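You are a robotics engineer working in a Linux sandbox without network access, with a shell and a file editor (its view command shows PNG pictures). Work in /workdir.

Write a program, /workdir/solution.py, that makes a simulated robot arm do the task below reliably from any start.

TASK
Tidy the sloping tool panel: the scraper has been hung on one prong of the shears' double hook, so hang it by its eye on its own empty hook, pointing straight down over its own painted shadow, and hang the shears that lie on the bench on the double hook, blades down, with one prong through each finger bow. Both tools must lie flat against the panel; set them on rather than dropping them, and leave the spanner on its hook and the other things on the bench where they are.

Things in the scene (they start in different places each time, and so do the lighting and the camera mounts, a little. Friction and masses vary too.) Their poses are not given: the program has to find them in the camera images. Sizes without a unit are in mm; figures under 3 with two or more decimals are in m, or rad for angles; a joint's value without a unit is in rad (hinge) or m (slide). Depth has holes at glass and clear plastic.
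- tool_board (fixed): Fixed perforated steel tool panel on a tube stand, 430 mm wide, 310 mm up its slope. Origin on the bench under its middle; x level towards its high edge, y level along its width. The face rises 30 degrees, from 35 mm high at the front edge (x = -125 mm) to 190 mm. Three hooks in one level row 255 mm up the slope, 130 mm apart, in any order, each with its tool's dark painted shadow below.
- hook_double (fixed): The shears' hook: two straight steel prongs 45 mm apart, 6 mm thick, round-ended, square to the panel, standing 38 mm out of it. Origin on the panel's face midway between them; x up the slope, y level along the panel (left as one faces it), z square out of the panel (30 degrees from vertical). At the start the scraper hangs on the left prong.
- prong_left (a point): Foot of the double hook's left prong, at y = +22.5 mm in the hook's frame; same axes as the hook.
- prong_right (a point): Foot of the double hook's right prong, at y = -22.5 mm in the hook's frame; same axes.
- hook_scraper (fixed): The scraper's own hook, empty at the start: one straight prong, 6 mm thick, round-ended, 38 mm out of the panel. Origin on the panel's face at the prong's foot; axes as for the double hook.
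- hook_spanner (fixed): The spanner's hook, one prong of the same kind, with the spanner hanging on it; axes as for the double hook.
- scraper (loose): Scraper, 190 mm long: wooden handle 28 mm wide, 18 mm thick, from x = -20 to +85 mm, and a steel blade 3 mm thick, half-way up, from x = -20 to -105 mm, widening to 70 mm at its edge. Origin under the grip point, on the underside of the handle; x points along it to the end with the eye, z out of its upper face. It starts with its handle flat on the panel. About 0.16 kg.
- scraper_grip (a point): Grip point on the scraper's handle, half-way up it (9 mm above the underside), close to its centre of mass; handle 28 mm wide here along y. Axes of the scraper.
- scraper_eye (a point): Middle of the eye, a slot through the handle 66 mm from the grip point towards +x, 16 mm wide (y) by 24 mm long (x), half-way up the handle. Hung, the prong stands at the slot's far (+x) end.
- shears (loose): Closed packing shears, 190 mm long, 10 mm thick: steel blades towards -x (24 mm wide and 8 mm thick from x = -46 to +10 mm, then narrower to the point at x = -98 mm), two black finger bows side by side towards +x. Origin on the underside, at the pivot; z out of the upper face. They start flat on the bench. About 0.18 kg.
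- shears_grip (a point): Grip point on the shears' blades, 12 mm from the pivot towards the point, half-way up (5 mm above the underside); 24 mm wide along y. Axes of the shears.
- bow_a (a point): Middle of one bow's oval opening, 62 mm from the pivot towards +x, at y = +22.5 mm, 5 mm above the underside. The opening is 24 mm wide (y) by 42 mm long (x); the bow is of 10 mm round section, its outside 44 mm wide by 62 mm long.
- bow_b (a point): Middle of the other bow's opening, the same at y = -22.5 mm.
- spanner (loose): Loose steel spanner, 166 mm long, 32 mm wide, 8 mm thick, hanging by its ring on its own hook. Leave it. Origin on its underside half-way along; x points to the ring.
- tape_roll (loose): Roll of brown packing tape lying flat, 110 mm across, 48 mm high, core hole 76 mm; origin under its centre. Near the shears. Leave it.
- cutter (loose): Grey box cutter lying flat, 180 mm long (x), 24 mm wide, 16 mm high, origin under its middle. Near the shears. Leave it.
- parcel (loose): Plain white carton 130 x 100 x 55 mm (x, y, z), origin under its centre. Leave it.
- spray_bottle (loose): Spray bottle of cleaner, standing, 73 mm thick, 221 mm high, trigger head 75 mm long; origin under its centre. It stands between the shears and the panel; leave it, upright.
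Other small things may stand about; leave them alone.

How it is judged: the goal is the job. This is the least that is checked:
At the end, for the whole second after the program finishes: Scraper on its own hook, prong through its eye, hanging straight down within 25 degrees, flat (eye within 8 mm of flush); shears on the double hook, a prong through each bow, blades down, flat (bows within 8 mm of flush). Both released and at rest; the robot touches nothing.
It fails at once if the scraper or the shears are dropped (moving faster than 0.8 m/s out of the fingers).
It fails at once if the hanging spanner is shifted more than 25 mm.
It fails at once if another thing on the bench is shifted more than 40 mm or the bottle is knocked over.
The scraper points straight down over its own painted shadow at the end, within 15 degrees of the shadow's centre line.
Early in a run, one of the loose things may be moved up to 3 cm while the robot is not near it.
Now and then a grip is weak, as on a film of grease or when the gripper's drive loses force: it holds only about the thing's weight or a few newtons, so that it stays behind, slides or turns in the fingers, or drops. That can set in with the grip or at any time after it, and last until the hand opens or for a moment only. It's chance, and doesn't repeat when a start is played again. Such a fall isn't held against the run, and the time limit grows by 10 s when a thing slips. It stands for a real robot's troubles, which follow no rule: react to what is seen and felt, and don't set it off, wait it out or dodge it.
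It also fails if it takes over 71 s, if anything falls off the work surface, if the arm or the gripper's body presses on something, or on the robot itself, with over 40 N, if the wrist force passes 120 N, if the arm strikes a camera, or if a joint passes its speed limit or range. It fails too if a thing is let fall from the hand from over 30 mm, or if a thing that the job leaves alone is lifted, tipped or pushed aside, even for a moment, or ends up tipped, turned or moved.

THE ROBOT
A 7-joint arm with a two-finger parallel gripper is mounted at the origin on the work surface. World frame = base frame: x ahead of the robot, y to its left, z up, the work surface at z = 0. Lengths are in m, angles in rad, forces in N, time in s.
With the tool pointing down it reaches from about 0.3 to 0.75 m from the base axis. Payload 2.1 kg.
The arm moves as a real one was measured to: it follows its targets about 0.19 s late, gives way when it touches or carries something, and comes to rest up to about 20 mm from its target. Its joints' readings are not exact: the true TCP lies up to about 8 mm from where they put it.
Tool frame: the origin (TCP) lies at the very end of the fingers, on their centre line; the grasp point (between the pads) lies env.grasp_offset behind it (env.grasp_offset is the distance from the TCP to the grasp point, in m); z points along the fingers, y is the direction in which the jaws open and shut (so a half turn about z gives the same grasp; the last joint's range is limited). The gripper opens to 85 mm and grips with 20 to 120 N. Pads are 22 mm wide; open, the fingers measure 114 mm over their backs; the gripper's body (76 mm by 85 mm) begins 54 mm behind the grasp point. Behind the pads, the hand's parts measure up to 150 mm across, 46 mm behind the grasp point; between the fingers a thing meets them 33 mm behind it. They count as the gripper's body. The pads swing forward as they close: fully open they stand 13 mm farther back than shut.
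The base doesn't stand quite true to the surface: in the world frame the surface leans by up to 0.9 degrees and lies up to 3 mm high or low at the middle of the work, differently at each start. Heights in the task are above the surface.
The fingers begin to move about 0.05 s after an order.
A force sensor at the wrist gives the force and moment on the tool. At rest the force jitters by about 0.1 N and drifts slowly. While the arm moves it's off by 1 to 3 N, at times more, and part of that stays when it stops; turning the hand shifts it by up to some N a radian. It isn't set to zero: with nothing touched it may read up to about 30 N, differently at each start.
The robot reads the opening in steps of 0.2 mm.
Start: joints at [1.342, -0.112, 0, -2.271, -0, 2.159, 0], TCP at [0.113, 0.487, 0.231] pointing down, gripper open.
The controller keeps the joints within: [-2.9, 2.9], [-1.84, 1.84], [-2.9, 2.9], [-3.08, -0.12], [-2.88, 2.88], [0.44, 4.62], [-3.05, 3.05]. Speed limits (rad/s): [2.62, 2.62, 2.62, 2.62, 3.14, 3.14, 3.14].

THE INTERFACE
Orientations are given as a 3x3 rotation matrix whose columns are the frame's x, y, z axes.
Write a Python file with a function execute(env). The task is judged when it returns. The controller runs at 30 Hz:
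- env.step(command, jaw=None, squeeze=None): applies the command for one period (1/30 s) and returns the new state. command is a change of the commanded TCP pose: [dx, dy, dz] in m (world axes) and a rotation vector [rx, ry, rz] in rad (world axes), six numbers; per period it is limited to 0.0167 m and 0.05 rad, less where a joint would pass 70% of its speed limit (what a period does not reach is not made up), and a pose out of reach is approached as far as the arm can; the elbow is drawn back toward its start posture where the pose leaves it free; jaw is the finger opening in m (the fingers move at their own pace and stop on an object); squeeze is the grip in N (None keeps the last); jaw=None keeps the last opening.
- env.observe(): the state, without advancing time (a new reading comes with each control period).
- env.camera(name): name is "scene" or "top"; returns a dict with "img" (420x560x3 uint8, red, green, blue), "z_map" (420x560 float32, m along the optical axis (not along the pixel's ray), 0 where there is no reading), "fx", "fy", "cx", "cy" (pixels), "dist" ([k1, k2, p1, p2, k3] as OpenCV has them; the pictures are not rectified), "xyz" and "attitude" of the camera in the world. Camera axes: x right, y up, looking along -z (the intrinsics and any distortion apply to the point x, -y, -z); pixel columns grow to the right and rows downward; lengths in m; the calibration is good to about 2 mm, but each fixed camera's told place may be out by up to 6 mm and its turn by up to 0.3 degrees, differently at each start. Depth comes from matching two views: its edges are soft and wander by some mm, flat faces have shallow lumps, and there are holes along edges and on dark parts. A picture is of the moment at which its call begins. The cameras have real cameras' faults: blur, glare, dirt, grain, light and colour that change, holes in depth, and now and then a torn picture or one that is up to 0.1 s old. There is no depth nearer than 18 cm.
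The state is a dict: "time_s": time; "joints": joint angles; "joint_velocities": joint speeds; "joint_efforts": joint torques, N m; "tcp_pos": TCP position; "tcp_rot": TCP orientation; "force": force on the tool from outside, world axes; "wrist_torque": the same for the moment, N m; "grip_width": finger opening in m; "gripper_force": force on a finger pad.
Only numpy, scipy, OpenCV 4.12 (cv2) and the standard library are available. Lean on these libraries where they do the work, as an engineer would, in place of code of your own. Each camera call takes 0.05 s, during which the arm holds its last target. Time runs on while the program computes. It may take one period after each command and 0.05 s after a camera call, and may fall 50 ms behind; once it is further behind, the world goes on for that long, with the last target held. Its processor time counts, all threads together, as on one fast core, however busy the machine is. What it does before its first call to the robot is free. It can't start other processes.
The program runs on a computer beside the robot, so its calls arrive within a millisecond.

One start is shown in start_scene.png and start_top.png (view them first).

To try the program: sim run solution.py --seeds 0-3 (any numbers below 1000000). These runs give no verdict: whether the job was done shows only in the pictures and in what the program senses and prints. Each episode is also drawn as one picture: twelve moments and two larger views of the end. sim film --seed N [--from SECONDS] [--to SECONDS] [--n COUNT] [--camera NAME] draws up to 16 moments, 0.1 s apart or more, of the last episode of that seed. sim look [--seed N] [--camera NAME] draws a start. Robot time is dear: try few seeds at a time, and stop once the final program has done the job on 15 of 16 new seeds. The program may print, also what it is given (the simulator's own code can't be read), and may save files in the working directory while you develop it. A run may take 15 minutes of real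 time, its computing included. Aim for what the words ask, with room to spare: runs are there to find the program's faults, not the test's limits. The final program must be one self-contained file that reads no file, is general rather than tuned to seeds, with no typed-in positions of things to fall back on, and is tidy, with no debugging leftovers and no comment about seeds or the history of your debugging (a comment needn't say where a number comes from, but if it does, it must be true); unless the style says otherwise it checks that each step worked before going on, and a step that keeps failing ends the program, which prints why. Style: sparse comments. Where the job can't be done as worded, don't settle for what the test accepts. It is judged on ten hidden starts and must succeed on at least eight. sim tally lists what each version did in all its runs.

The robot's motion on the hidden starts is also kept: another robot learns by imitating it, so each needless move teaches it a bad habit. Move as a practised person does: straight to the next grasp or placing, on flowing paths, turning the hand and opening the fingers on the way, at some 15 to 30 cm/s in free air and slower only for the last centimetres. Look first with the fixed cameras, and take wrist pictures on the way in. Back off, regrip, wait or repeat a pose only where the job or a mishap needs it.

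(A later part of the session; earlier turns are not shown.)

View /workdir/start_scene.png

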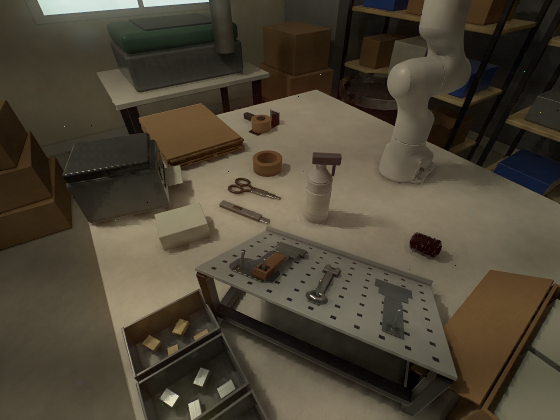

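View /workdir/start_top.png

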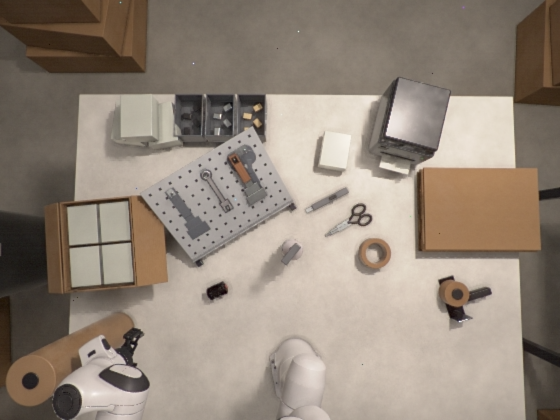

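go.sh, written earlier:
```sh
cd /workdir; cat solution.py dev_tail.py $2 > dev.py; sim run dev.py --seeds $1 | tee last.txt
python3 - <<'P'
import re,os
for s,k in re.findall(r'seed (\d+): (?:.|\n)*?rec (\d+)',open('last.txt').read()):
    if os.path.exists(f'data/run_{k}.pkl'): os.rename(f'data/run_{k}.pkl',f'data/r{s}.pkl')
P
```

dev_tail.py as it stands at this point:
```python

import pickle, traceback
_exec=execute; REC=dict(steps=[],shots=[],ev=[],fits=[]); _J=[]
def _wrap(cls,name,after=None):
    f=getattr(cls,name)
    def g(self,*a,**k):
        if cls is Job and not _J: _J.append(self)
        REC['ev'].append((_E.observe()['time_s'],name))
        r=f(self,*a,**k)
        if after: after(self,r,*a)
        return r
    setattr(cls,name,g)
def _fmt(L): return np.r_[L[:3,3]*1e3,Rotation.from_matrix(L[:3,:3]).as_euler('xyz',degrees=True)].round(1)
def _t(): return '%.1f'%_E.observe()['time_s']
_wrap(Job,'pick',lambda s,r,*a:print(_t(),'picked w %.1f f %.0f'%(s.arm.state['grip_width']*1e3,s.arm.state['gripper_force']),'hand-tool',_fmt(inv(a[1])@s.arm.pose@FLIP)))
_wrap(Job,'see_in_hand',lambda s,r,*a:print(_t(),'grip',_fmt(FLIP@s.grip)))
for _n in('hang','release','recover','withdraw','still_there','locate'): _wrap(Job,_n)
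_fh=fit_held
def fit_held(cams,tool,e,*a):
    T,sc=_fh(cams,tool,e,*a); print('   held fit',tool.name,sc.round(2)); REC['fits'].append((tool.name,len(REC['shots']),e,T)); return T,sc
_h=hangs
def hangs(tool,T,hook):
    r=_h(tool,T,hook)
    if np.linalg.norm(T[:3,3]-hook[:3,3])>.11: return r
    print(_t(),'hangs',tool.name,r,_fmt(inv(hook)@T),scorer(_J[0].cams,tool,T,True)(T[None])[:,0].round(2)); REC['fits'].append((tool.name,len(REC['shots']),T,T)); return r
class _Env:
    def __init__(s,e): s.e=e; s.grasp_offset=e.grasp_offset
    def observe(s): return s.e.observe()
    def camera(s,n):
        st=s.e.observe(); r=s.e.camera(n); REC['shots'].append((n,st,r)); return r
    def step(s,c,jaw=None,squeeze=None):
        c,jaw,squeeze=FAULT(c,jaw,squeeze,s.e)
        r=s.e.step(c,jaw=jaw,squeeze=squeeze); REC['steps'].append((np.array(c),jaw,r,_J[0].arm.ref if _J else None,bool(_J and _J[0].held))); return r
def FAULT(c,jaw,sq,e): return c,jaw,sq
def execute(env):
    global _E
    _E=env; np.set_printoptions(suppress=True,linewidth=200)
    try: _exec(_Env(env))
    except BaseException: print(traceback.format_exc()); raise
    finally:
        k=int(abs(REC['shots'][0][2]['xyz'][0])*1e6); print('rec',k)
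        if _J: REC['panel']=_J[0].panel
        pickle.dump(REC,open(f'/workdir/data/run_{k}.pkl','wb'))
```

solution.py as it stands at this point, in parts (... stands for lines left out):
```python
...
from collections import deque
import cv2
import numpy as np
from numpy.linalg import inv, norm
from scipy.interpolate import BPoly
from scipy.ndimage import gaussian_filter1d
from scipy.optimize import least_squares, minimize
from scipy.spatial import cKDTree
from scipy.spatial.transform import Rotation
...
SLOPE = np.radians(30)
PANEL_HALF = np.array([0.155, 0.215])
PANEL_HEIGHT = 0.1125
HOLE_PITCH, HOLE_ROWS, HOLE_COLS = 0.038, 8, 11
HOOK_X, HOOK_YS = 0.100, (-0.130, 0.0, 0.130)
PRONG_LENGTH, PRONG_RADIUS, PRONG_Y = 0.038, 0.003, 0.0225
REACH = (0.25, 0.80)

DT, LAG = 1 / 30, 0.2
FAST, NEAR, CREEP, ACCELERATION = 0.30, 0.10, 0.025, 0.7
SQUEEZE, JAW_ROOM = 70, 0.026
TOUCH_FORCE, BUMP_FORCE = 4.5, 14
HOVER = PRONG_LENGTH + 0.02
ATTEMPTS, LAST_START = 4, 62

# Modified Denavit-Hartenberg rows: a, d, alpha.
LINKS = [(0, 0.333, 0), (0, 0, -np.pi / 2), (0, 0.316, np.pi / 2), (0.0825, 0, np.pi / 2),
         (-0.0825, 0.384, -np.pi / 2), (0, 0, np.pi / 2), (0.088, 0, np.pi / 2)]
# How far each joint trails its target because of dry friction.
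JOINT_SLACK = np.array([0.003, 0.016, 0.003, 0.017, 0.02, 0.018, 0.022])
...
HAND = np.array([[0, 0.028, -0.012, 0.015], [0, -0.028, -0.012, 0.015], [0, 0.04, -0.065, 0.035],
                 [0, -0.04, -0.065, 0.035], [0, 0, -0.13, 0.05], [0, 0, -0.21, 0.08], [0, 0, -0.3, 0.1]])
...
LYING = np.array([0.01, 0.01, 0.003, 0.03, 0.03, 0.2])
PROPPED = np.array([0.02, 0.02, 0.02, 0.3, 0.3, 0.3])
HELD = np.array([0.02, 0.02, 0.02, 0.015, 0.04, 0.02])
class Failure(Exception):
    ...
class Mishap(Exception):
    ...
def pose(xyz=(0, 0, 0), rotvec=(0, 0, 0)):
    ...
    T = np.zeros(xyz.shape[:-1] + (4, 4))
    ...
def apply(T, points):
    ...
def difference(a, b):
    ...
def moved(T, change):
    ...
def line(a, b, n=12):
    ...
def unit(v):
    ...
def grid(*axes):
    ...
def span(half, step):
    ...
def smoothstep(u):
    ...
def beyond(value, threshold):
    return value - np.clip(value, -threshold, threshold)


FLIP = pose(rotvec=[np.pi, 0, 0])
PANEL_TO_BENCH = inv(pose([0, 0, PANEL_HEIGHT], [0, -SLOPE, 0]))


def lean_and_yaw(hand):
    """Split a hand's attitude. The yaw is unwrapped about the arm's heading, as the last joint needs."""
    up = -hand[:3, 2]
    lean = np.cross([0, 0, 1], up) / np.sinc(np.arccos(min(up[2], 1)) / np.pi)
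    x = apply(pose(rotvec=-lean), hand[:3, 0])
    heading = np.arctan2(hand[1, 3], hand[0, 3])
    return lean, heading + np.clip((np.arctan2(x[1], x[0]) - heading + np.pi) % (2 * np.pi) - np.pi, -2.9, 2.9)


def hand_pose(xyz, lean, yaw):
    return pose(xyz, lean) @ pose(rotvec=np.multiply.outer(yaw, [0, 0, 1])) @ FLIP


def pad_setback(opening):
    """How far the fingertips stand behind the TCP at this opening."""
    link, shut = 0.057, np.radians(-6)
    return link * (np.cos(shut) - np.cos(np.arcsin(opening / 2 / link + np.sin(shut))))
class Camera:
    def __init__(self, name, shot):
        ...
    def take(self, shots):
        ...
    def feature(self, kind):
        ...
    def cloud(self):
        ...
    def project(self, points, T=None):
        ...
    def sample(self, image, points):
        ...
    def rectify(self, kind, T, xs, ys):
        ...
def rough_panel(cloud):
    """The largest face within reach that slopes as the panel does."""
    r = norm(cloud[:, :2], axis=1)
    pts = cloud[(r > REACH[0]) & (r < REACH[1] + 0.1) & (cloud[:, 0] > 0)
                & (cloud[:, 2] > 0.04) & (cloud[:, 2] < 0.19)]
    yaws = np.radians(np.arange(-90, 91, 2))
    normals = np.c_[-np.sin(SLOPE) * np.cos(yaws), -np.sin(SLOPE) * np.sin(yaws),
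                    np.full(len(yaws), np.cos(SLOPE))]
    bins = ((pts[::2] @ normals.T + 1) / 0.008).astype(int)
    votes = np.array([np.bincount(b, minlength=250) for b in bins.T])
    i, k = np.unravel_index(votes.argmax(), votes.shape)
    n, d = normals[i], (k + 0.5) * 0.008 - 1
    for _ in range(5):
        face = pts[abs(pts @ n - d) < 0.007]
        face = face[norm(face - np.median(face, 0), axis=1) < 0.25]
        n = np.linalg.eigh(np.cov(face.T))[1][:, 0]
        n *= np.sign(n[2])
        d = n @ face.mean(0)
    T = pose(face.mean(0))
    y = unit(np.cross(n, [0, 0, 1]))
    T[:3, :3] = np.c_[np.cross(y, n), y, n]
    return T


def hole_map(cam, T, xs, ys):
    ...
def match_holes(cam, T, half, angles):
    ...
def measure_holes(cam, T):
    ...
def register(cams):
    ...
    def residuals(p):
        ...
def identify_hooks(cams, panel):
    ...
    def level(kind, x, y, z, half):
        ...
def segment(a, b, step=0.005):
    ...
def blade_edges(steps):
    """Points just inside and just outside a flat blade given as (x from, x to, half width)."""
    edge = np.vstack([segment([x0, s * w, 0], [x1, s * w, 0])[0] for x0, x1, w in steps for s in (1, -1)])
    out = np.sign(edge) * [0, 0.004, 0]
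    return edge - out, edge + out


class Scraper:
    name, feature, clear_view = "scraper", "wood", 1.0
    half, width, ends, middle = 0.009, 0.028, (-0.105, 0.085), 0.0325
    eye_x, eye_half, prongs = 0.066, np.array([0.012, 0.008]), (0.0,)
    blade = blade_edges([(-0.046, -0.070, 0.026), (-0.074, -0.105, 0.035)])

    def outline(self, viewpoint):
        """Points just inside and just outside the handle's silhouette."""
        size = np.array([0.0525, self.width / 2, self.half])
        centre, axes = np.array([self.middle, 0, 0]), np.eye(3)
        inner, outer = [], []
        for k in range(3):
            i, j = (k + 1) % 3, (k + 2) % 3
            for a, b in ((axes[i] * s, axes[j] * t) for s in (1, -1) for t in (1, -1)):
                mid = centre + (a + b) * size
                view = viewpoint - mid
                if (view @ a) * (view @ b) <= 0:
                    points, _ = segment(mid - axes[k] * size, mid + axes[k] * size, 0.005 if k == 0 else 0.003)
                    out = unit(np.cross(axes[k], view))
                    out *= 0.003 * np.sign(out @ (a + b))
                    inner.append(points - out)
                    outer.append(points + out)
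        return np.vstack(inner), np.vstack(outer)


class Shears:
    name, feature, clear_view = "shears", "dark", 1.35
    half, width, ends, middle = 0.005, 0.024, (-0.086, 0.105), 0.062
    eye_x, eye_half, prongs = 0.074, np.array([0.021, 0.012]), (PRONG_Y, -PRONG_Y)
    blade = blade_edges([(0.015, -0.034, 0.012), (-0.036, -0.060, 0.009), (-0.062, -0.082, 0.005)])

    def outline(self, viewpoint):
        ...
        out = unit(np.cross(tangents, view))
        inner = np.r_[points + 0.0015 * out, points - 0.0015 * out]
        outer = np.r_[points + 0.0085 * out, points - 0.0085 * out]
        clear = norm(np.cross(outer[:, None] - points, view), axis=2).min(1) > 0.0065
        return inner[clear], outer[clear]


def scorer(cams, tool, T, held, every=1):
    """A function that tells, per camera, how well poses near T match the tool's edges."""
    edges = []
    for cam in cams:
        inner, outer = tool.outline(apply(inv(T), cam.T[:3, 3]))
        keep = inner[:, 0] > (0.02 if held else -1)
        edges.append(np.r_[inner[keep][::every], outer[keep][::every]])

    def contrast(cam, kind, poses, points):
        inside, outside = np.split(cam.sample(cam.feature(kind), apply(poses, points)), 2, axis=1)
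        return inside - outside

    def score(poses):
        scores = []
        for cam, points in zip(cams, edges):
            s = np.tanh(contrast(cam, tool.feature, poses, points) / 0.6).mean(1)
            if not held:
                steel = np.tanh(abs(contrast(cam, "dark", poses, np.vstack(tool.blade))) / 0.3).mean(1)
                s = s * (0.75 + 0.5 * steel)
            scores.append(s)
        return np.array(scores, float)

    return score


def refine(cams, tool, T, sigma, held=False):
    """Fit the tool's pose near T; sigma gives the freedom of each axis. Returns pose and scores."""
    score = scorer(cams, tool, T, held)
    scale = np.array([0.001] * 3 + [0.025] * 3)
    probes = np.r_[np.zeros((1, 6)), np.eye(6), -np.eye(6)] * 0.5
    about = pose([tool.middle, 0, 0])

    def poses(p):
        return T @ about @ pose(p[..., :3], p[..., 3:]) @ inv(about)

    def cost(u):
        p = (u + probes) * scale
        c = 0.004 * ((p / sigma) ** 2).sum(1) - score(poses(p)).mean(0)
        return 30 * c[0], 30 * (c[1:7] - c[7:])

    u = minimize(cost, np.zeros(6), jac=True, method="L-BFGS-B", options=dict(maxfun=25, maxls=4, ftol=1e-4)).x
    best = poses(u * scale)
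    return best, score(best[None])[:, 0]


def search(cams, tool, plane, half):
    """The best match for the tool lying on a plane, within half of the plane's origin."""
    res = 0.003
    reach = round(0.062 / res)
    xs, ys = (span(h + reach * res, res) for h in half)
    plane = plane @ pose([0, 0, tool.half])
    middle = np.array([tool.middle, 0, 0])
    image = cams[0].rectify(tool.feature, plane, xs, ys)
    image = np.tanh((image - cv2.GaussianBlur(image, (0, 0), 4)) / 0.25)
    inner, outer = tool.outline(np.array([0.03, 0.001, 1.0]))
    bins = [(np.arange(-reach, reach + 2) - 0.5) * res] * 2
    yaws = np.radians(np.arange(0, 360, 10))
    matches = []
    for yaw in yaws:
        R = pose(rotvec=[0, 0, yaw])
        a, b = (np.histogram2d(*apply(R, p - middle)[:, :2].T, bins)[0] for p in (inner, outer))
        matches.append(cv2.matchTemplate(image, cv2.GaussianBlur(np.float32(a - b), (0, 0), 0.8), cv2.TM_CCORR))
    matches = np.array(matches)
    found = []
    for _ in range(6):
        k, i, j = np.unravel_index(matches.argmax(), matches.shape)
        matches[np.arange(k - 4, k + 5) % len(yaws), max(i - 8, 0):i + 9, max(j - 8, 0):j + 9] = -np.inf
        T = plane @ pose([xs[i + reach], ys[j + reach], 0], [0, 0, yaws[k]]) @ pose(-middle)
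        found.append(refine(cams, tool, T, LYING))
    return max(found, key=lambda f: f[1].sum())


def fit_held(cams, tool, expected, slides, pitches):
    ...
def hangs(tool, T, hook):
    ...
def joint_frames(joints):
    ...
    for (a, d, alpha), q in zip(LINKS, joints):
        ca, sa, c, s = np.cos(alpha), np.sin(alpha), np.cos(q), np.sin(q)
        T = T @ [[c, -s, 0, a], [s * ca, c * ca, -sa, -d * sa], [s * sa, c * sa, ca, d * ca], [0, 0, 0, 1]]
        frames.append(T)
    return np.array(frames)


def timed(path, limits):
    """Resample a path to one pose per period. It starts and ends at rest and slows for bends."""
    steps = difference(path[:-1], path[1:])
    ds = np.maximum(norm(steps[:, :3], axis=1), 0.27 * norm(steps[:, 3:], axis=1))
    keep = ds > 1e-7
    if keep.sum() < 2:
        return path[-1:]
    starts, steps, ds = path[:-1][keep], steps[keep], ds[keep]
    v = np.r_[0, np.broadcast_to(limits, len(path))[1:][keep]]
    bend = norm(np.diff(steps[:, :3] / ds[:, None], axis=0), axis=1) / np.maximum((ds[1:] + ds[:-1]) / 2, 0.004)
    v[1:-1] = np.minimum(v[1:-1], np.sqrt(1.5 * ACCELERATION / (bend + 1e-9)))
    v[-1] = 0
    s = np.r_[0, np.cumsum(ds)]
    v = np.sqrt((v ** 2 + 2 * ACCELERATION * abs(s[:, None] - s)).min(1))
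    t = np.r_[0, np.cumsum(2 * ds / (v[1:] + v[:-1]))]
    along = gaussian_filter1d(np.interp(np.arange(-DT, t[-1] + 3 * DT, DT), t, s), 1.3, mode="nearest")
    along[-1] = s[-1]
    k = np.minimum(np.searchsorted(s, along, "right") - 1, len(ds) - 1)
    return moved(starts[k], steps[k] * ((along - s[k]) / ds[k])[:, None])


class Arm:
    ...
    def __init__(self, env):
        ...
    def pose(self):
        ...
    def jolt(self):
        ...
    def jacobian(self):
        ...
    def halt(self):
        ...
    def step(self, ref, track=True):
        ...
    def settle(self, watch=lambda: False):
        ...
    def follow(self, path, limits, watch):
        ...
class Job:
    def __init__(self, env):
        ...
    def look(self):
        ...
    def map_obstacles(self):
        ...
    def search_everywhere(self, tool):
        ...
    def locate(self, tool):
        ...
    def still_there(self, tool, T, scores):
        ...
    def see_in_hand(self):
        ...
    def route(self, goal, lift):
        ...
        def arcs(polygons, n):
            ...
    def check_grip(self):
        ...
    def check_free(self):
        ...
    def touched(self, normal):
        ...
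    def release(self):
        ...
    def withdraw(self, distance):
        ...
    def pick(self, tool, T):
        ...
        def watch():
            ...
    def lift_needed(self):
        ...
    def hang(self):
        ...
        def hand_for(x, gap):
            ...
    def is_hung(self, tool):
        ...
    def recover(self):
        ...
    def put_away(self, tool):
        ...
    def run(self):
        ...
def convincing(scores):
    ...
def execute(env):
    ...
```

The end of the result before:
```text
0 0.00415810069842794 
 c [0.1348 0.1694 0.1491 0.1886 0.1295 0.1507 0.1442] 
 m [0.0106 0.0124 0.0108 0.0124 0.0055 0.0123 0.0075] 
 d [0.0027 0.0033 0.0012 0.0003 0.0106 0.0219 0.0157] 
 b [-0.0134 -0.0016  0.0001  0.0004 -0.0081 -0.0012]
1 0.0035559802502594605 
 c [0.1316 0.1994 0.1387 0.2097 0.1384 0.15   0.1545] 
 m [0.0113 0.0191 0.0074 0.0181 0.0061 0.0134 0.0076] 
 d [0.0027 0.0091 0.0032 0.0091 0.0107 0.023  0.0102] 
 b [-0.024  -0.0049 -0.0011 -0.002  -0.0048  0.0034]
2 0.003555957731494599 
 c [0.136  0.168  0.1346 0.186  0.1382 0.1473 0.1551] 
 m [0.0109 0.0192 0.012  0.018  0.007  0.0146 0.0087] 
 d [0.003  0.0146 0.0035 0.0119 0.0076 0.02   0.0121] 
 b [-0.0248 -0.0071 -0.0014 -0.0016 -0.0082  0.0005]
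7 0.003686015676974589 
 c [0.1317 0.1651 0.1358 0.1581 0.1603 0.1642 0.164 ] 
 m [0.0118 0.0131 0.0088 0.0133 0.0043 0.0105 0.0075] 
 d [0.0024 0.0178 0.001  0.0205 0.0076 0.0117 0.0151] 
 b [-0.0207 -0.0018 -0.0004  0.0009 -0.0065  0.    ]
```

```bash
cd /workdir; python3 - <<'E'
s=open('solution.py').read()
def rep(a,b,n=1):
    global s
    assert s.count(a)>=1,a
    s=s.replace(a,b)
rep('''    return lean, heading + np.clip((np.arctan2(x[1], x[0]) - heading + np.pi) % (2 * np.pi) - np.pi, -2.9, 2.9)
''','''    twist = (np.arctan2(x[1], x[0]) - heading + np.pi) % (2 * np.pi) - np.pi
    return np.r_[apply(pose(rotvec=[0, 0, -heading]), lean)[:2], np.clip(twist, -2.85, 2.85)]
''')
rep('''def lean_and_yaw(hand):
    """Split a hand's attitude. The yaw is unwrapped about the arm's heading, as the last joint needs."""''','''def wrist_angles(hand):
    """A hand's lean (two angles) and twist, relative to the arm's heading and within the last joint's range."""''')
rep('''def hand_pose(xyz, lean, yaw):
    return pose(xyz, lean) @ pose(rotvec=np.multiply.outer(yaw, [0, 0, 1])) @ FLIP
''','''def hand_pose(xyz, angles):
    heading = np.arctan2(xyz[..., 1:2], xyz[..., :1]) * [0, 0, 1]
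    return pose(xyz, heading) @ pose(rotvec=angles * [1, 1, 0]) @ pose(rotvec=angles * [0, 0, 1]) @ FLIP
''')
rep('''        found.append(refine(cams, tool, T, LYING))
    return max(found, key=lambda f: f[1].sum())
''','''        found.append(refine(cams, tool, T, LYING))
    end_for_end = best_of(found)[0] @ pose(2 * middle, [0, 0, np.pi])
    return best_of(found + [refine(cams, tool, end_for_end, LYING)])
''')
rep('''def search(cams''','''def best_of(fits):
    return max(fits, key=lambda fit: fit[1].sum())


def convincing(scores):
    return scores.sum() > 0.6


def search(cams''')
rep("for _ in range(6):\n        k, i, j","for _ in range(5):\n        k, i, j")
rep("def scorer(cams, tool, T, held, every=1):","def scorer(cams, tool, T, eye_end, every=1):")
rep("(0.02 if held else -1)","(0.02 if eye_end else -1)"); rep("if not held:\n                steel","if not eye_end:\n                steel")
rep("sigma, held=False)","sigma, eye_end=False)"); rep("score = scorer(cams, tool, T, held)","score = scorer(cams, tool, T, eye_end)")
rep('''    """A function that tells, per camera, how well poses near T match the tool's edges."""''','''    """A function that tells, per camera, how well poses near T match the tool's edges.

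    With eye_end, only the part that the hand does not hide is used.
    """''')
rep("SQUEEZE, JAW_ROOM = 70, 0.026","JOINT_SPEED = 1.1\nFIRM, LIGHT, JAW_ROOM = 70, 20, 0.026")
rep("ATTEMPTS, LAST_START = 4, 62","MAX_PITCH = np.radians(14)\nLIP_X = -0.138\nATTEMPTS, LAST_START = 6, 64")
a=s.index("def timed(path")
s=s[:a]+'''def jacobian(joints, tcp):
    frames = joint_frames(joints)
    axes = frames[:, :3, 2]
    return np.c_[np.cross(axes, tcp - frames[:, :3, 3]), axes].T


def timed(path, limits, joints):
    """Resample a path to one pose per period, from rest to rest, slowing for bends and fast joints."""
    steps = difference(path[:-1], path[1:])
    keep = norm(steps, axis=1) > 1e-7
    if keep.sum() < 2:
        return path[-1:]
    starts, steps = path[:-1][keep], steps[keep]
    ds = np.maximum(norm(steps[:, :3], axis=1), 0.27 * norm(steps[:, 3:], axis=1))
    v = np.r_[0, np.broadcast_to(limits, len(path))[1:][keep]]
    for i, (T, step) in enumerate(zip(starts, steps)):
        turn = np.linalg.pinv(jacobian(joints, T[:3, 3]), 0.01) @ step
        v[i + 1] = min(v[i + 1], JOINT_SPEED * ds[i] / abs(turn).max())
        joints = joints + turn
    bend = norm(np.diff(steps[:, :3] / ds[:, None], axis=0), axis=1) / np.maximum((ds[1:] + ds[:-1]) / 2, 0.004)
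    v[1:-1] = np.minimum(v[1:-1], np.sqrt(1.2 * ACCELERATION / (bend + 1e-9)))
    v[-1] = 0
    s = np.r_[0, np.cumsum(ds)]
    v = np.sqrt((v ** 2 + 2 * ACCELERATION * abs(s[:, None] - s)).min(1))
    t = np.r_[0, np.cumsum(2 * ds / (v[1:] + v[:-1]))]
    along = gaussian_filter1d(np.interp(np.arange(0, t[-1] + 3 * DT, DT), t, s), 1.3, mode="nearest")
    along[-1] = s[-1]
    k = np.minimum(np.searchsorted(s, along, "right") - 1, len(ds) - 1)
    return moved(starts[k], steps[k] * ((along - s[k]) / ds[k])[:, None])


class Arm:
    """Makes the TCP follow a reference pose, LAG behind it, in spite of joint friction and sag."""

    KP, KI, KD = 0.85, 1.8, 0.08

    def __init__(self, env):
        self.env = env
        self.state = env.observe()
        self.sent = self.pose
        self.jaw, self.squeeze = None, FIRM
        self.slack, self.bias = np.zeros(7), np.zeros(6)
        self.forces = deque([self.state["force"]], maxlen=15)
        self.halt()

    @property
    def pose(self):
        T = pose(self.state["tcp_pos"])
        T[:3, :3] = self.state["tcp_rot"]
        return T

    @property
    def jolt(self):
        """The force less what it was a moment ago, which removes the sensor's offset and drift."""
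        return self.state["force"] - np.median(list(self.forces)[:8], axis=0)

    @property
    def velocity(self):
        return jacobian(self.state["joints"], self.state["tcp_pos"]) @ self.state["joint_velocities"]

    def halt(self):
        self.ref = self.pose
        self.error, self.drift = np.zeros(6), np.zeros(6)
        self.history = deque([(self.state["time_s"], self.ref, np.zeros(6))], maxlen=12)

    def step(self, ref, feedback=True):
        self.state = self.env.observe()
        now = self.state["time_s"]
        advance = difference(self.ref, ref)
        self.history.append((now, self.ref, advance))
        self.ref = ref
        then, past, change = next((h for h in reversed(self.history) if h[0] <= now - LAG), self.history[0])
        due = moved(past, change * np.clip((now - LAG - then) / DT, 0, 1))
        bound = np.repeat([0.02, 0.06], 3)
        self.error = np.clip(difference(self.pose, due), -bound, bound) * feedback
        self.drift += 0.5 * ((change / DT - self.velocity) * feedback - self.drift)
        learning = DT / (1 + (norm(change[:3]) / DT / 0.09) ** 2)
        J = jacobian(self.state["joints"], self.state["tcp_pos"])
        urge = 3.3 * advance + 6 * learning * beyond(self.error, np.repeat([0.0005, 0.004], 3))
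        self.slack = np.clip(self.slack + np.linalg.pinv(J, 0.01) @ urge, -JOINT_SLACK, JOINT_SLACK)
        self.bias += self.KI * learning * self.error
        target = moved(ref, J @ self.slack + self.bias + self.KP * self.error + self.KD * self.drift)
        command = difference(self.sent, target)
        command /= max(1, norm(command[:3]) / 0.0166, norm(command[3:]) / 0.0499)
        self.sent = moved(self.sent, command)
        self.state = self.env.step(command, jaw=self.jaw, squeeze=self.squeeze)
        self.forces.append(self.state["force"])

    def follow(self, path, limits, stop=lambda: False):
        """Run along the path and come to rest, unless stop() turns true first."""
        refs = timed(path, limits, self.state["joints"])
        for i in range(len(refs) + round(2.5 * LAG / DT)):
            self.step(refs[min(i, len(refs) - 1)])
            if stop():
                self.bias += (1 + self.KP) * np.clip(self.error, -0.003, 0.003)
                self.halt()
                return
            if (i - len(refs) + 3) * DT >= LAG and norm(self.velocity[:3]) < 0.015:
                return


# ---------------------------------------------------------------- the job

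class Job:
    def __init__(self, env):
        self.env = env
        self.arm = Arm(env)
        self.lookout = self.arm.pose
        self.held = self.grip = self.picked_at = None
        shots = {name: [env.camera(name) for _ in range(3)] for name in ("top", "scene")}
        self.cams = [Camera(name, s[0]) for name, s in shots.items()]
        for cam in self.cams:
            cam.take(shots[cam.name])
        self.panel = register(self.cams)
        bench = self.panel @ PANEL_TO_BENCH
        x, y, _ = apply(inv(bench), [np.mean(REACH) - 0.05, 0, 0])
        self.bench = bench @ pose([x, y, 0], [0, 0, -np.arctan2(bench[1, 0], bench[0, 0])])
        self.tools = Scraper(), Shears()
        self.hooks = dict(zip(self.tools, identify_hooks(self.cams, self.panel)))
        self.last_seen = {}
        self.clutter = np.empty((0, 3))

    # Seeing

    def look(self):
        for cam in self.cams:
            cam.take([self.env.camera(cam.name)])

    def map_obstacles(self):
        points = np.vstack([cam.cloud() for cam in self.cams])
        height = apply(inv(self.bench), points)[:, 2]
        points = points[(height > 0.025) & (height < 0.45) & (norm(points[:, :2], axis=1) < 0.9)]
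        joints = np.r_[[[0, 0, 0]], joint_frames(self.arm.state["joints"])[:, :3, 3], [self.arm.pose[:3, 3]]]
        robot = cKDTree(np.linspace(joints[:-1], joints[1:], 10).reshape(-1, 3))
        points = np.r_[self.clutter, points[np.isinf(robot.query(points, distance_upper_bound=0.14)[0])]]
        cells = np.round(points / 0.012) @ [1, 1e3, 1e6]
        self.clutter = points[np.unique(cells, return_index=True)[1]]
        self.obstacles = cKDTree(self.clutter)

    def find(self, tool):
        """The tool's pose and scores in the latest pictures: where it was, else anywhere."""
        fits = [refine(self.cams, tool, self.last_seen[tool], LYING)] if tool in self.last_seen else []
        places = [(self.panel, PANEL_HALF), (self.bench, (0.33, 0.6))]
        for plane, half in places if tool.starts_on_panel else places[::-1]:
            if fits and best_of(fits)[1].sum() > tool.clear_score:
                return best_of(fits)
            fits.append(search(self.cams, tool, plane, half))
        flat = best_of(fits)
        propped = best_of([refine(self.cams, tool, T, PROPPED) for T, _ in fits])
        return propped if propped[1].sum() > 1.15 * flat[1].sum() else flat

    def locate(self, tool):
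        T, scores = self.find(tool)
        if scores.sum() < 0.8 * tool.clear_score or scores[0] < 0.15:
            print(f"The {tool.name} cannot be seen well; moving the arm out of the view.")
            self.arm.follow(*self.route(self.lookout), self.check_free)
            self.look()
            T, scores = self.find(tool)
            if not convincing(scores):
                raise Mishap(f"the {tool.name} cannot be found")
        self.last_seen[tool] = T
        return T

    def still_there(self, tool, T, scores):
        for cam, before in reversed(list(zip(self.cams, scores))):
            cam.take([self.env.camera(cam.name)])
            if scorer([cam], tool, T, True)(T[None])[0, 0] > 0.55 * before:
                return True
        return False

    def see_in_hand(self):
        """Measure where the held tool is relative to the TCP as the arm reports it."""
        tool = self.held
        for slides, pitches, needed in ((0.016, [0.0], tool.held_score), (0.032, np.radians(span(60, 10)), 0.5)):
            self.look()
            self.arm.step(self.arm.ref)
            self.check_grip()
            hand = self.arm.pose
            T, scores = fit_held(self.cams, tool, hand @ self.grip, slides, pitches)
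            if scores.sum() > needed:
                self.grip = inv(hand) @ T
                return True
        return False

    def is_hung(self, tool):
        T, scores = refine(self.cams, tool, self.last_seen[tool], LYING, True)
        return scores.sum() > 0.45 and hangs(tool, T, self.hooks[tool])

    # Feeling

    def check_grip(self):
        if self.held and self.arm.state["grip_width"] < 0.006:
            raise Mishap(f"the {self.held.name} slipped out of the fingers")

    def check_free(self):
        self.check_grip()
        if norm(self.arm.jolt) > BUMP_FORCE:
            raise Mishap("something is in the way")

    def touched(self, normal, force=TOUCH_FORCE):
        self.check_grip()
        return self.arm.jolt @ normal > force or norm(self.arm.jolt) > BUMP_FORCE

    # Moving

    def lift_needed(self):
        """How far the hand must back out to be clear of the prongs or of what lies on the bench."""
        x, y, z = apply(inv(self.panel), self.arm.ref[:3, 3])
        if (np.abs([x, y]) < PANEL_HALF).all():
            return max(0.0, PRONG_LENGTH + 0.012 - z)
        return max(0.0, 0.03 - apply(inv(self.bench), self.arm.ref[:3, 3])[2])

    def route(self, goal):
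        """Straight out, then the shortest arc that clears everything and arrives along the fingers."""
        start = self.arm.ref
        out = start @ pose([0, 0, -self.lift_needed()])
        a, b = out[:3, 3], goal[:3, 3]
        spheres = HAND
        if self.held:
            outline = grid(np.linspace(*self.held.ends, 4), [-0.025, 0.025], [0.0]).reshape(-1, 3)
            spheres = np.r_[HAND, np.c_[apply(self.grip, outline), np.full(len(outline), 0.012)]]
        side = np.cross(b - a, [0, 0, 1]) / max(norm(b - a), 1e-6)
        scale = min(1.0, norm(b - a) / 0.3)
        polygons = np.array([[a, a - h * start[:3, 2], (a + b) / 2 + [0, 0, rise] + bow * side, b - h * goal[:3, 2], b]
                             for h in scale * np.array([0.06, 0.12])
                             for rise in scale * np.array([0.04, 0.12, 0.22, 0.36])
                             for bow in scale * span(0.24, 0.12)])
        first, last = wrist_angles(out), wrist_angles(goal)

        def arcs(polygons, n):
            u = np.linspace(0, 1, n)
            xyz = BPoly(np.swapaxes(polygons, 0, 1)[:, None], [0, 1])(u)
            angles = first + np.outer(smoothstep((u - 0.03) / 0.87), last - first)
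            poses = hand_pose(xyz.reshape(-1, 3), np.repeat(angles, len(polygons), 0))
            return poses.reshape(n, -1, 4, 4)

        trials = arcs(polygons, 20)
        centres = apply(trials.reshape(-1, 4, 4), spheres[:, :3]).reshape(20, len(polygons), -1, 3)
        gap = np.minimum(self.obstacles.query(centres, distance_upper_bound=0.15)[0],
                         apply(inv(self.bench), centres)[..., 2]) - spheres[:, 3]
        length = norm(np.diff(trials[..., :3, 3], axis=0), axis=2).sum(0)
        cost = length + 150 * (np.maximum(0.045 - gap.min(2), 0) ** 2).sum(0)
        return (np.r_[line(start, out), arcs(polygons[[cost.argmin()]], 70)[:, 0]],
                np.r_[np.full(12, 1.5 * NEAR), np.full(70, FAST)])

    def approach(self, floor, height):
        """A route that ends in a slow straight push through the expected point of touch."""
        above, slow, deepest = (floor @ pose([0, 0, -h]) for h in (height, 0.007, -0.018))
        path, limits = self.route(above)
        return (np.r_[path, line(above, slow), line(slow, deepest)],
                np.r_[limits, np.linspace(1.7 * NEAR, 1.5 * CREEP, 12), np.full(12, CREEP)])

    def withdraw(self, distance):
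        self.arm.follow(line(self.arm.ref, self.arm.ref @ pose([0, 0, -distance]), 30), FAST)

    def open(self, tool):
        arm = self.arm
        self.held = None
        arm.jaw, arm.squeeze = tool.width + JAW_ROOM, FIRM
        for _ in range(30):
            arm.step(arm.ref, feedback=False)
            if arm.state["grip_width"] > arm.jaw - 0.012:
                arm.halt()
                return
        raise Failure("the fingers do not open")

    # Steps

    def pick(self, tool, T, opening):
        arm = self.arm
        scores = scorer(self.cams, tool, T, True)(T[None])[:, 0]
        support = max((self.panel, self.bench), key=lambda S: S[:3, 2] @ T[:3, 2])
        normal = (support if support[:3, 2] @ T[:3, 2] > np.cos(np.radians(6)) else T)[:3, 2]
        floor = moved(T, np.r_[0, 0, 0, np.cross(T[:3, 2], normal)]) @ pose([0, 0, -tool.half]) @ FLIP
        floor = hand_pose(floor[:3, 3], wrist_angles(floor))
        arm.jaw = opening
        checked = False

        def arrived():
            nonlocal checked
            if not checked and norm(arm.ref[:3, 3] - floor[:3, 3]) < 0.06:
                checked = True
                if not self.still_there(tool, T, scores):
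                    raise Mishap(f"the {tool.name} moved")
            if norm(arm.state["tcp_pos"] - floor[:3, 3]) > 0.035:
                return self.check_free()
            return self.touched(normal)

        arm.follow(*self.approach(floor, 0.05), arrived)
        if (arm.pose[:3, 3] - floor[:3, 3]) @ normal > 0.012:
            raise Mishap(f"the fingers met something on the way to the {tool.name}")
        self.close(tool, opening)
        self.held, self.grip, self.picked_at = tool, FLIP @ pose([0, 0, tool.half - 0.001]), arm.pose

    def close(self, tool, opening):
        """The pads swing forward as they close, so the hand rises with them; it also yields sideways."""
        arm = self.arm
        start, unloaded, give = arm.ref, arm.state["force"] - arm.jolt, np.zeros(3)
        rise = 0.7 * (pad_setback(opening) - pad_setback(tool.width))
        for i in range(36):
            gap = opening - 0.003 * max(i - 2, 0)
            arm.jaw = gap if gap > tool.width - 0.006 else 0.0
            if i > 2:
                load = (arm.state["force"] - unloaded) @ start[:3, :3]
                give += DT * np.array([0, 0.0015, 0.001]) * np.clip(beyond(load, 4), -10, 10)
            arm.step(start @ pose(give - [0, 0, rise * smoothstep((i + 1) / 6)]))
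            if arm.jaw == 0 and arm.state["gripper_force"] > 0.7 * FIRM or gap < tool.width - 0.027:
                break
        if abs(arm.state["grip_width"] - tool.width) > 0.008:
            raise Mishap(f"the fingers did not close on the {tool.name}")
        if arm.state["gripper_force"] < 0.5 * FIRM:
            raise Mishap(f"the grip on the {tool.name} is weak")

    def carry(self, goal):
        """Take the tool to the goal, but put it straight back if the grip fails as it is lifted."""
        arm, tool, origin = self.arm, self.held, self.picked_at
        weak = False

        def failing():
            nonlocal weak
            self.check_free()
            weak = arm.state["gripper_force"] < 0.5 * FIRM and norm(arm.state["tcp_pos"] - origin[:3, 3]) < 0.02
            return weak

        arm.follow(*self.route(goal), failing)
        if weak:
            arm.follow(line(arm.ref, origin), NEAR / 2, lambda: self.touched(-origin[:3, 2]))
            self.open(tool)
            raise Mishap(f"the grip on the {tool.name} went weak")

    def park(self):
        """Press the tool flat below its hook, its tip at the panel's lip, and let go for a new grip."""
        arm, tool = self.arm, self.held
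        slide = apply(inv(self.grip), [0, 0, 0])[0]
        spot = self.hooks[tool] @ pose([LIP_X - HOOK_X - tool.ends[0], 0, tool.half])
        floor = spot @ pose([slide, 0, -tool.half]) @ FLIP

        def down():
            if norm(arm.state["tcp_pos"] - floor[:3, 3]) < 0.09 and arm.jolt @ spot[:3, 2] > TOUCH_FORCE / 2:
                arm.squeeze = LIGHT
            return self.touched(spot[:3, 2], 2.5 * TOUCH_FORCE)

        self.withdraw(0.03)
        arm.follow(*self.approach(floor, 0.09), down)
        if (arm.pose[:3, 3] - floor[:3, 3]) @ spot[:3, 2] > 0.022:
            arm.squeeze = FIRM
            raise Mishap(f"the {tool.name} could not be laid on the panel")
        self.last_seen[tool] = spot
        self.open(tool)

    def hang(self):
        arm, tool = self.arm, self.held
        hook = self.hooks[tool]
        normal = hook[:3, 2]
        seated = tool.eye_x + tool.eye_half[0] - PRONG_RADIUS - 0.0015
        entering = (tool.eye_x + seated) / 2 - 0.003

        def hand_for(x, gap):
            return hook @ pose([-x, 0, tool.half + gap]) @ inv(self.grip)

        def upright():
            return -self.grip[2, 2] > np.cos(MAX_PITCH)

        if upright():
            self.carry(hand_for(entering, HOVER))
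        if not (self.see_in_hand() and upright()):
            self.park()
            raise Mishap(f"the {tool.name} shifted in the fingers")
        gaps = np.linspace(HOVER, -0.012, 50)
        path = np.array([hand_for(entering + (seated - entering) * smoothstep((0.028 - g) / 0.024), g) for g in gaps])
        path = moved(path, np.outer(smoothstep((gaps - PRONG_LENGTH - 0.006) / 0.014), difference(path[0], arm.ref)))
        limits = np.interp(gaps, [0.004, 0.016, 0.028, 0.036], [CREEP, 0.08, 0.08, 0.06])
        arm.follow(path, limits, lambda: self.touched(normal))
        gap = (arm.pose[:3, 3] - hand_for(seated, 0)[:3, 3]) @ normal
        if gap > 0.010:
            raise Mishap(f"the {tool.name} stopped {gap * 1000:.0f} mm short of the panel")
        self.last_seen[tool] = arm.pose @ self.grip
        self.open(tool)

    def recover(self, tool):
        self.arm.halt()
        if not self.held or self.arm.state["grip_width"] < 0.006:
            self.open(tool)
        self.withdraw(self.lift_needed() + 0.02)
        self.look()

    def put_away(self, tool):
        for attempt in range(ATTEMPTS):
            if self.arm.state["time_s"] > LAST_START:
                raise Failure(f"no time is left for the {tool.name}")
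            try:
                if not self.held:
                    T = self.locate(tool)
                    if hangs(tool, T, self.hooks[tool]):
                        return
                    self.pick(tool, T, tool.width + JAW_ROOM + 0.005 * max(0, min(attempt - 1, 3)))
                self.hang()
                if tool is self.tools[-1]:
                    self.withdraw(0.08)
                self.look()
                if self.is_hung(tool):
                    return
                raise Mishap(f"the {tool.name} did not end up flat on the hook")
            except Mishap as mishap:
                print(f"{self.arm.state['time_s']:.1f} s: {mishap}; trying again.")
                self.recover(tool)
        raise Failure(f"{ATTEMPTS} tries did not hang the {tool.name}")

    def run(self):
        for tool in self.tools:
            self.map_obstacles()
            self.put_away(tool)
        scraper = self.tools[0]
        if not self.is_hung(scraper):
            self.put_away(scraper)
            self.withdraw(self.lift_needed() + 0.02)


def execute(env):
    try:
        Job(env).run()
        print("Both tools hang on their hooks.")
    except Failure as failure:
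        print(f"Stopped: {failure}.")
'''
rep('name, feature, clear_view = "scraper", "wood", 1.0','name, feature, starts_on_panel = "scraper", "wood", True\n    clear_score, held_score = 0.85, 0.7')
rep('name, feature, clear_view = "shears", "dark", 1.35','name, feature, starts_on_panel = "shears", "dark", False\n    clear_score, held_score = 1.1, 0.85')
open('solution.py','w').write(s)
s=open('dev_tail.py').read()
rep("('hang','release','recover','withdraw','still_there','locate'): _wrap(Job,_n)","""('hang','open','recover','withdraw','still_there','locate','park'): _wrap(Job,_n)
_c=Job.close
def _close(s,tool,op):
    a=s.arm.pose; n=len(REC['steps']); f0=s.arm.state['force']-s.arm.jolt; e=(a[:3,3]-REC['steps'][-1][3][:3,3])@a[:3,:3]
    try: _c(s,tool,op)
    finally: print('   close: err',(e*1e3).round(1),'moved',_fmt(inv(a)@s.arm.pose)[:3],'Fz',[int((f0-x[2]['force'])@a[:3,2]) for x in REC['steps'][n:]])
Job.close=_close
_wrap(Job,'find',lambda s,r,*a:print(_t(),'find',a[0].name,r[1].round(2),_fmt(inv(s.panel)@r[0])))""")
open('dev_tail.py','w').write(s)
E
bash go.sh 0,1,3,7; python3 plot.py 3
```

View /workdir/pics/plot.png

```text
seed 0: ran (23.71 s, 0.42 s of it while the program computed)
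  peaks (forces smoothed over 0.04 s; joint_speed as a share of its limit): {'wrist_N': 16.53, 'joint_speed': 0.4}
  printed:
    0.5 find scraper [0.3  0.83] [ 24.3 152.9   8.1  -0.8  -1.6  -0.1]
       close: err [-1.2 -1.6 -6. ] moved [ 4.2  2.9 -3.8] Fz [8, 7, 6, 6, 30, 0, 0, 0, 0, 22, 0, 0, 1, 3]
    4.0 picked w 26.6 f 62 hand-tool [ 2.8 -1.2 -7.5  0.7  1.3 -0.5]
       held fit scraper [0.2  0.62]
    6.9 grip [-5.   2.3  6.9  0.1 -0.4  0.2]
    8.5 hangs scraper True [-77.4  -1.5   9.4   0.5  -0.2   0.8] [0.22 0.62]
    8.7 find shears [0.52 0.61] [-279.3 -429.3   36.     1.8   29.4    2.9]
       close: err [ 2.8  0.9 -9. ] moved [ 3.   3.5 -3.4] Fz [7, 8, 7, 4, 8, 0, 0, 0, 1, 1, 1, 1, 0, 6, -1]
    12.4 picked w 21.8 f 69 hand-tool [ 5.7 -4.4 -1.1 -0.8 -0.5  0.2]
    13.2 s: the grip on the shears went weak; trying again.
    14.3 find shears [0.49 0.75] [-283.6 -426.9   37.5    2.1   29.     4. ]
       close: err [ 1.5  1.3 -5.7] moved [ 2.9  3.7 -3.5] Fz [6, 1, 7, 5, 8, 2, 2, 2, 3, 3, 4, 4, 4, 9, 0]
    16.1 picked w 21.8 f 69 hand-tool [ 4.3 -5.  -0.6 -0.6  0.2 -0.3]
       held fit shears [0.46 0.8 ]
    19.6 grip [-7.   4.4  2.3  0.1  1.1  0.1]
    22.4 hangs shears True [-95.6  -1.7   1.4  -0.1   1.4   0.4] [0.43 0.64]
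    22.4 hangs scraper True [-77.5  -0.2   9.    0.6  -0.3  -0.5] [0.23 0.63]
    Both tools hang on their hooks.
    rec 455351
seed 1: ran (20.08 s, 0.52 s of it while the program computed)
  peaks (forces smoothed over 0.04 s; joint_speed as a share of its limit): {'wrist_N': 15.18, 'joint_speed': 0.41}
  printed:
    0.5 find scraper [0.38 0.72] [24.5 23.   8.3  0.2 -1.5 -0.6]
       close: err [-1.6 -0.8 -5. ] moved [ 3.8  0.5 -3.8] Fz [9, 12, 12, 9, 19, 6, 8, 0, 0, 0, 0, 1, 2, 8]
    4.1 picked w 26.6 f 63 hand-tool [ 2.1  0.3 -5.2 -0.2  1.3  0.1]
       held fit scraper [0.35 0.54]
    6.2 grip [-4.   6.2  5.8  0.  -0.4 -0.3]
    7.9 hangs scraper True [-76.9  -0.5   9.7   0.2  -0.5  -1.2] [0.31 0.48]
    8.1 find shears [0.58 0.91] [-410.9 -435.   112.2   18.6   23.5   39.2]
       close: err [ 3.4  0.5 -6.3] moved [-1.5  2.7 -3.8] Fz [0, 6, 6, 7, 20, 0, 0, 0, 0, 0, 1, 0, 2, 6, 0]
    12.6 picked w 21.8 f 69 hand-tool [ 1.8 -3.2  2.2 -0.4 -0.1  0.4]
       held fit shears [0.41 0.79]
    15.8 grip [-13.4   6.1  -1.    0.2   0.7  -0.3]
    18.7 hangs shears True [-93.9  -2.9   2.4   0.1   1.4   0.9] [0.49 0.6 ]
    18.7 hangs scraper True [-77.6  -1.7   9.3   0.4  -0.4   0.1] [0.39 0.48]
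    Both tools hang on their hooks.
    rec 453382
seed 3: ran (24.9 s, 0.48 s of it while the program computed)
  peaks (forces smoothed over 0.04 s; joint_speed as a share of its limit): {'wrist_N': 14.28, 'joint_speed': 0.45}
  printed:
    0.5 find scraper [0.38 0.55] [  24.6 -107.7    8.    -0.8   -1.    -0. ]
       close: err [-1.   0.  -4.7] moved [ 3.9 -0.3 -3.8] Fz [1, 15, 8, 7, 30, 0, 15, 0, 0, 0, 7, 0, 3, 10]
    4.9 picked w 26.6 f 63 hand-tool [ 2.9  0.4 -7.9  0.8  0.7  0.1]
       held fit scraper [0.34 0.61]
    7.8 grip [-3.9  5.1  7.6  0.3 -0.7 -0.2]
    9.6 hangs scraper True [-73.3   0.4   7.9   0.2  -1.5  -2.1] [0.34 0.59]
    9.7 find shears [0.66 1.01] [-303.9 -458.8   48.9   16.3   24.6   33.9]
       close: err [ 2.2  0.1 -6.4] moved [-0.5  2.2 -4.1] Fz [2, 1, 6, 3, 27, 1, 0, 0, 0, 0, 23, 1, 1, 5, 0]
    14.4 picked w 21.5 f 69 hand-tool [ 1.5 -2.3 -2.3 -0.3  0.2  0.4]
    15.2 s: the grip on the shears went weak; trying again.
    16.3 find shears [0.24 1.  ] [-306.1 -456.1   48.4   17.3   23.7   35.9]
       close: err [ 0.8  1.2 -5.3] moved [-0.1  0.6 -3.5] Fz [2, 7, 4, 5, 25, 1, 0, 0, 0, 0, 1, 4, 11, 0, 0]
    18.0 picked w 21.8 f 69 hand-tool [ 0.6 -1.8 -1.6 -0.6  1.  -0.4]
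       held fit shears [0.43 0.7 ]
    20.7 grip [-6.8  3.3  1.3  0.2 -0.2  0.7]
    23.6 hangs shears True [-96.4  -1.4   2.1  -0.5   1.    0.2] [0.44 0.53]
    23.6 hangs scraper True [-73.7   0.1   7.7   0.2  -1.6  -1.7] [0.37 0.59]
    Both tools hang on their hooks.
    rec 442917
seed 7: ran (20.41 s, 0.44 s of it while the program computed)
  peaks (forces smoothed over 0.04 s; joint_speed as a share of its limit): {'wrist_N': 17.03, 'joint_speed': 0.38}
  printed:
    0.5 find scraper [0.4  0.76] [ 24.7 153.3   7.9   1.3  -1.3  -0.6]
       close: err [-1.4 -1.9 -5.5] moved [ 5.   4.8 -3.8] Fz [4, 8, 9, 6, 30, 0, 0, 0, 0, 9, 0, 1, 7, 8]
    3.9 picked w 26.6 f 63 hand-tool [ 3.3 -3.2 -7.6 -1.6  1.  -0.9]
       held fit scraper [0.37 0.64]
    6.1 grip [-3.8  2.4  7.7 -0.1 -0.3  0.2]
    7.8 hangs scraper True [-75.6  -1.2   9.1  -0.7  -0.3   1.7] [0.36 0.62]
    8.0 find shears [0.69 0.84] [-327.7 -506.5   63.3  -30.     1.1  -87. ]
       close: err [-1.3 -2.3 -6.8] moved [ 3.4  0.3 -3.4] Fz [1, 3, 6, 4, 23, 0, 0, 0, 0, 13, 0, 0, 5, 2, -1]
    12.3 picked w 21.5 f 68 hand-tool [2.2 1.9 0.2 0.5 0.4 0.3]
       held fit shears [0.54 0.77]
    16.2 grip [-7.5  7.   2.1 -0.3 -1.  -0.3]
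    19.1 hangs shears True [-95.    0.2   1.   -0.9  -0.5   1.6] [0.5  0.46]
    19.1 hangs scraper True [-76.   -0.7   9.1  -0.7  -0.1   1.2] [0.39 0.62]
    Both tools hang on their hooks.
    rec 425460
seed 0 drawn, picture: /workdir/pics/film_18_0.png
seed 1 drawn, picture: /workdir/pics/film_18_1.png
seed 3 drawn, picture: /workdir/pics/film_18_3.png
seed 7 drawn, picture: /workdir/pics/film_18_7.png
4 run
```

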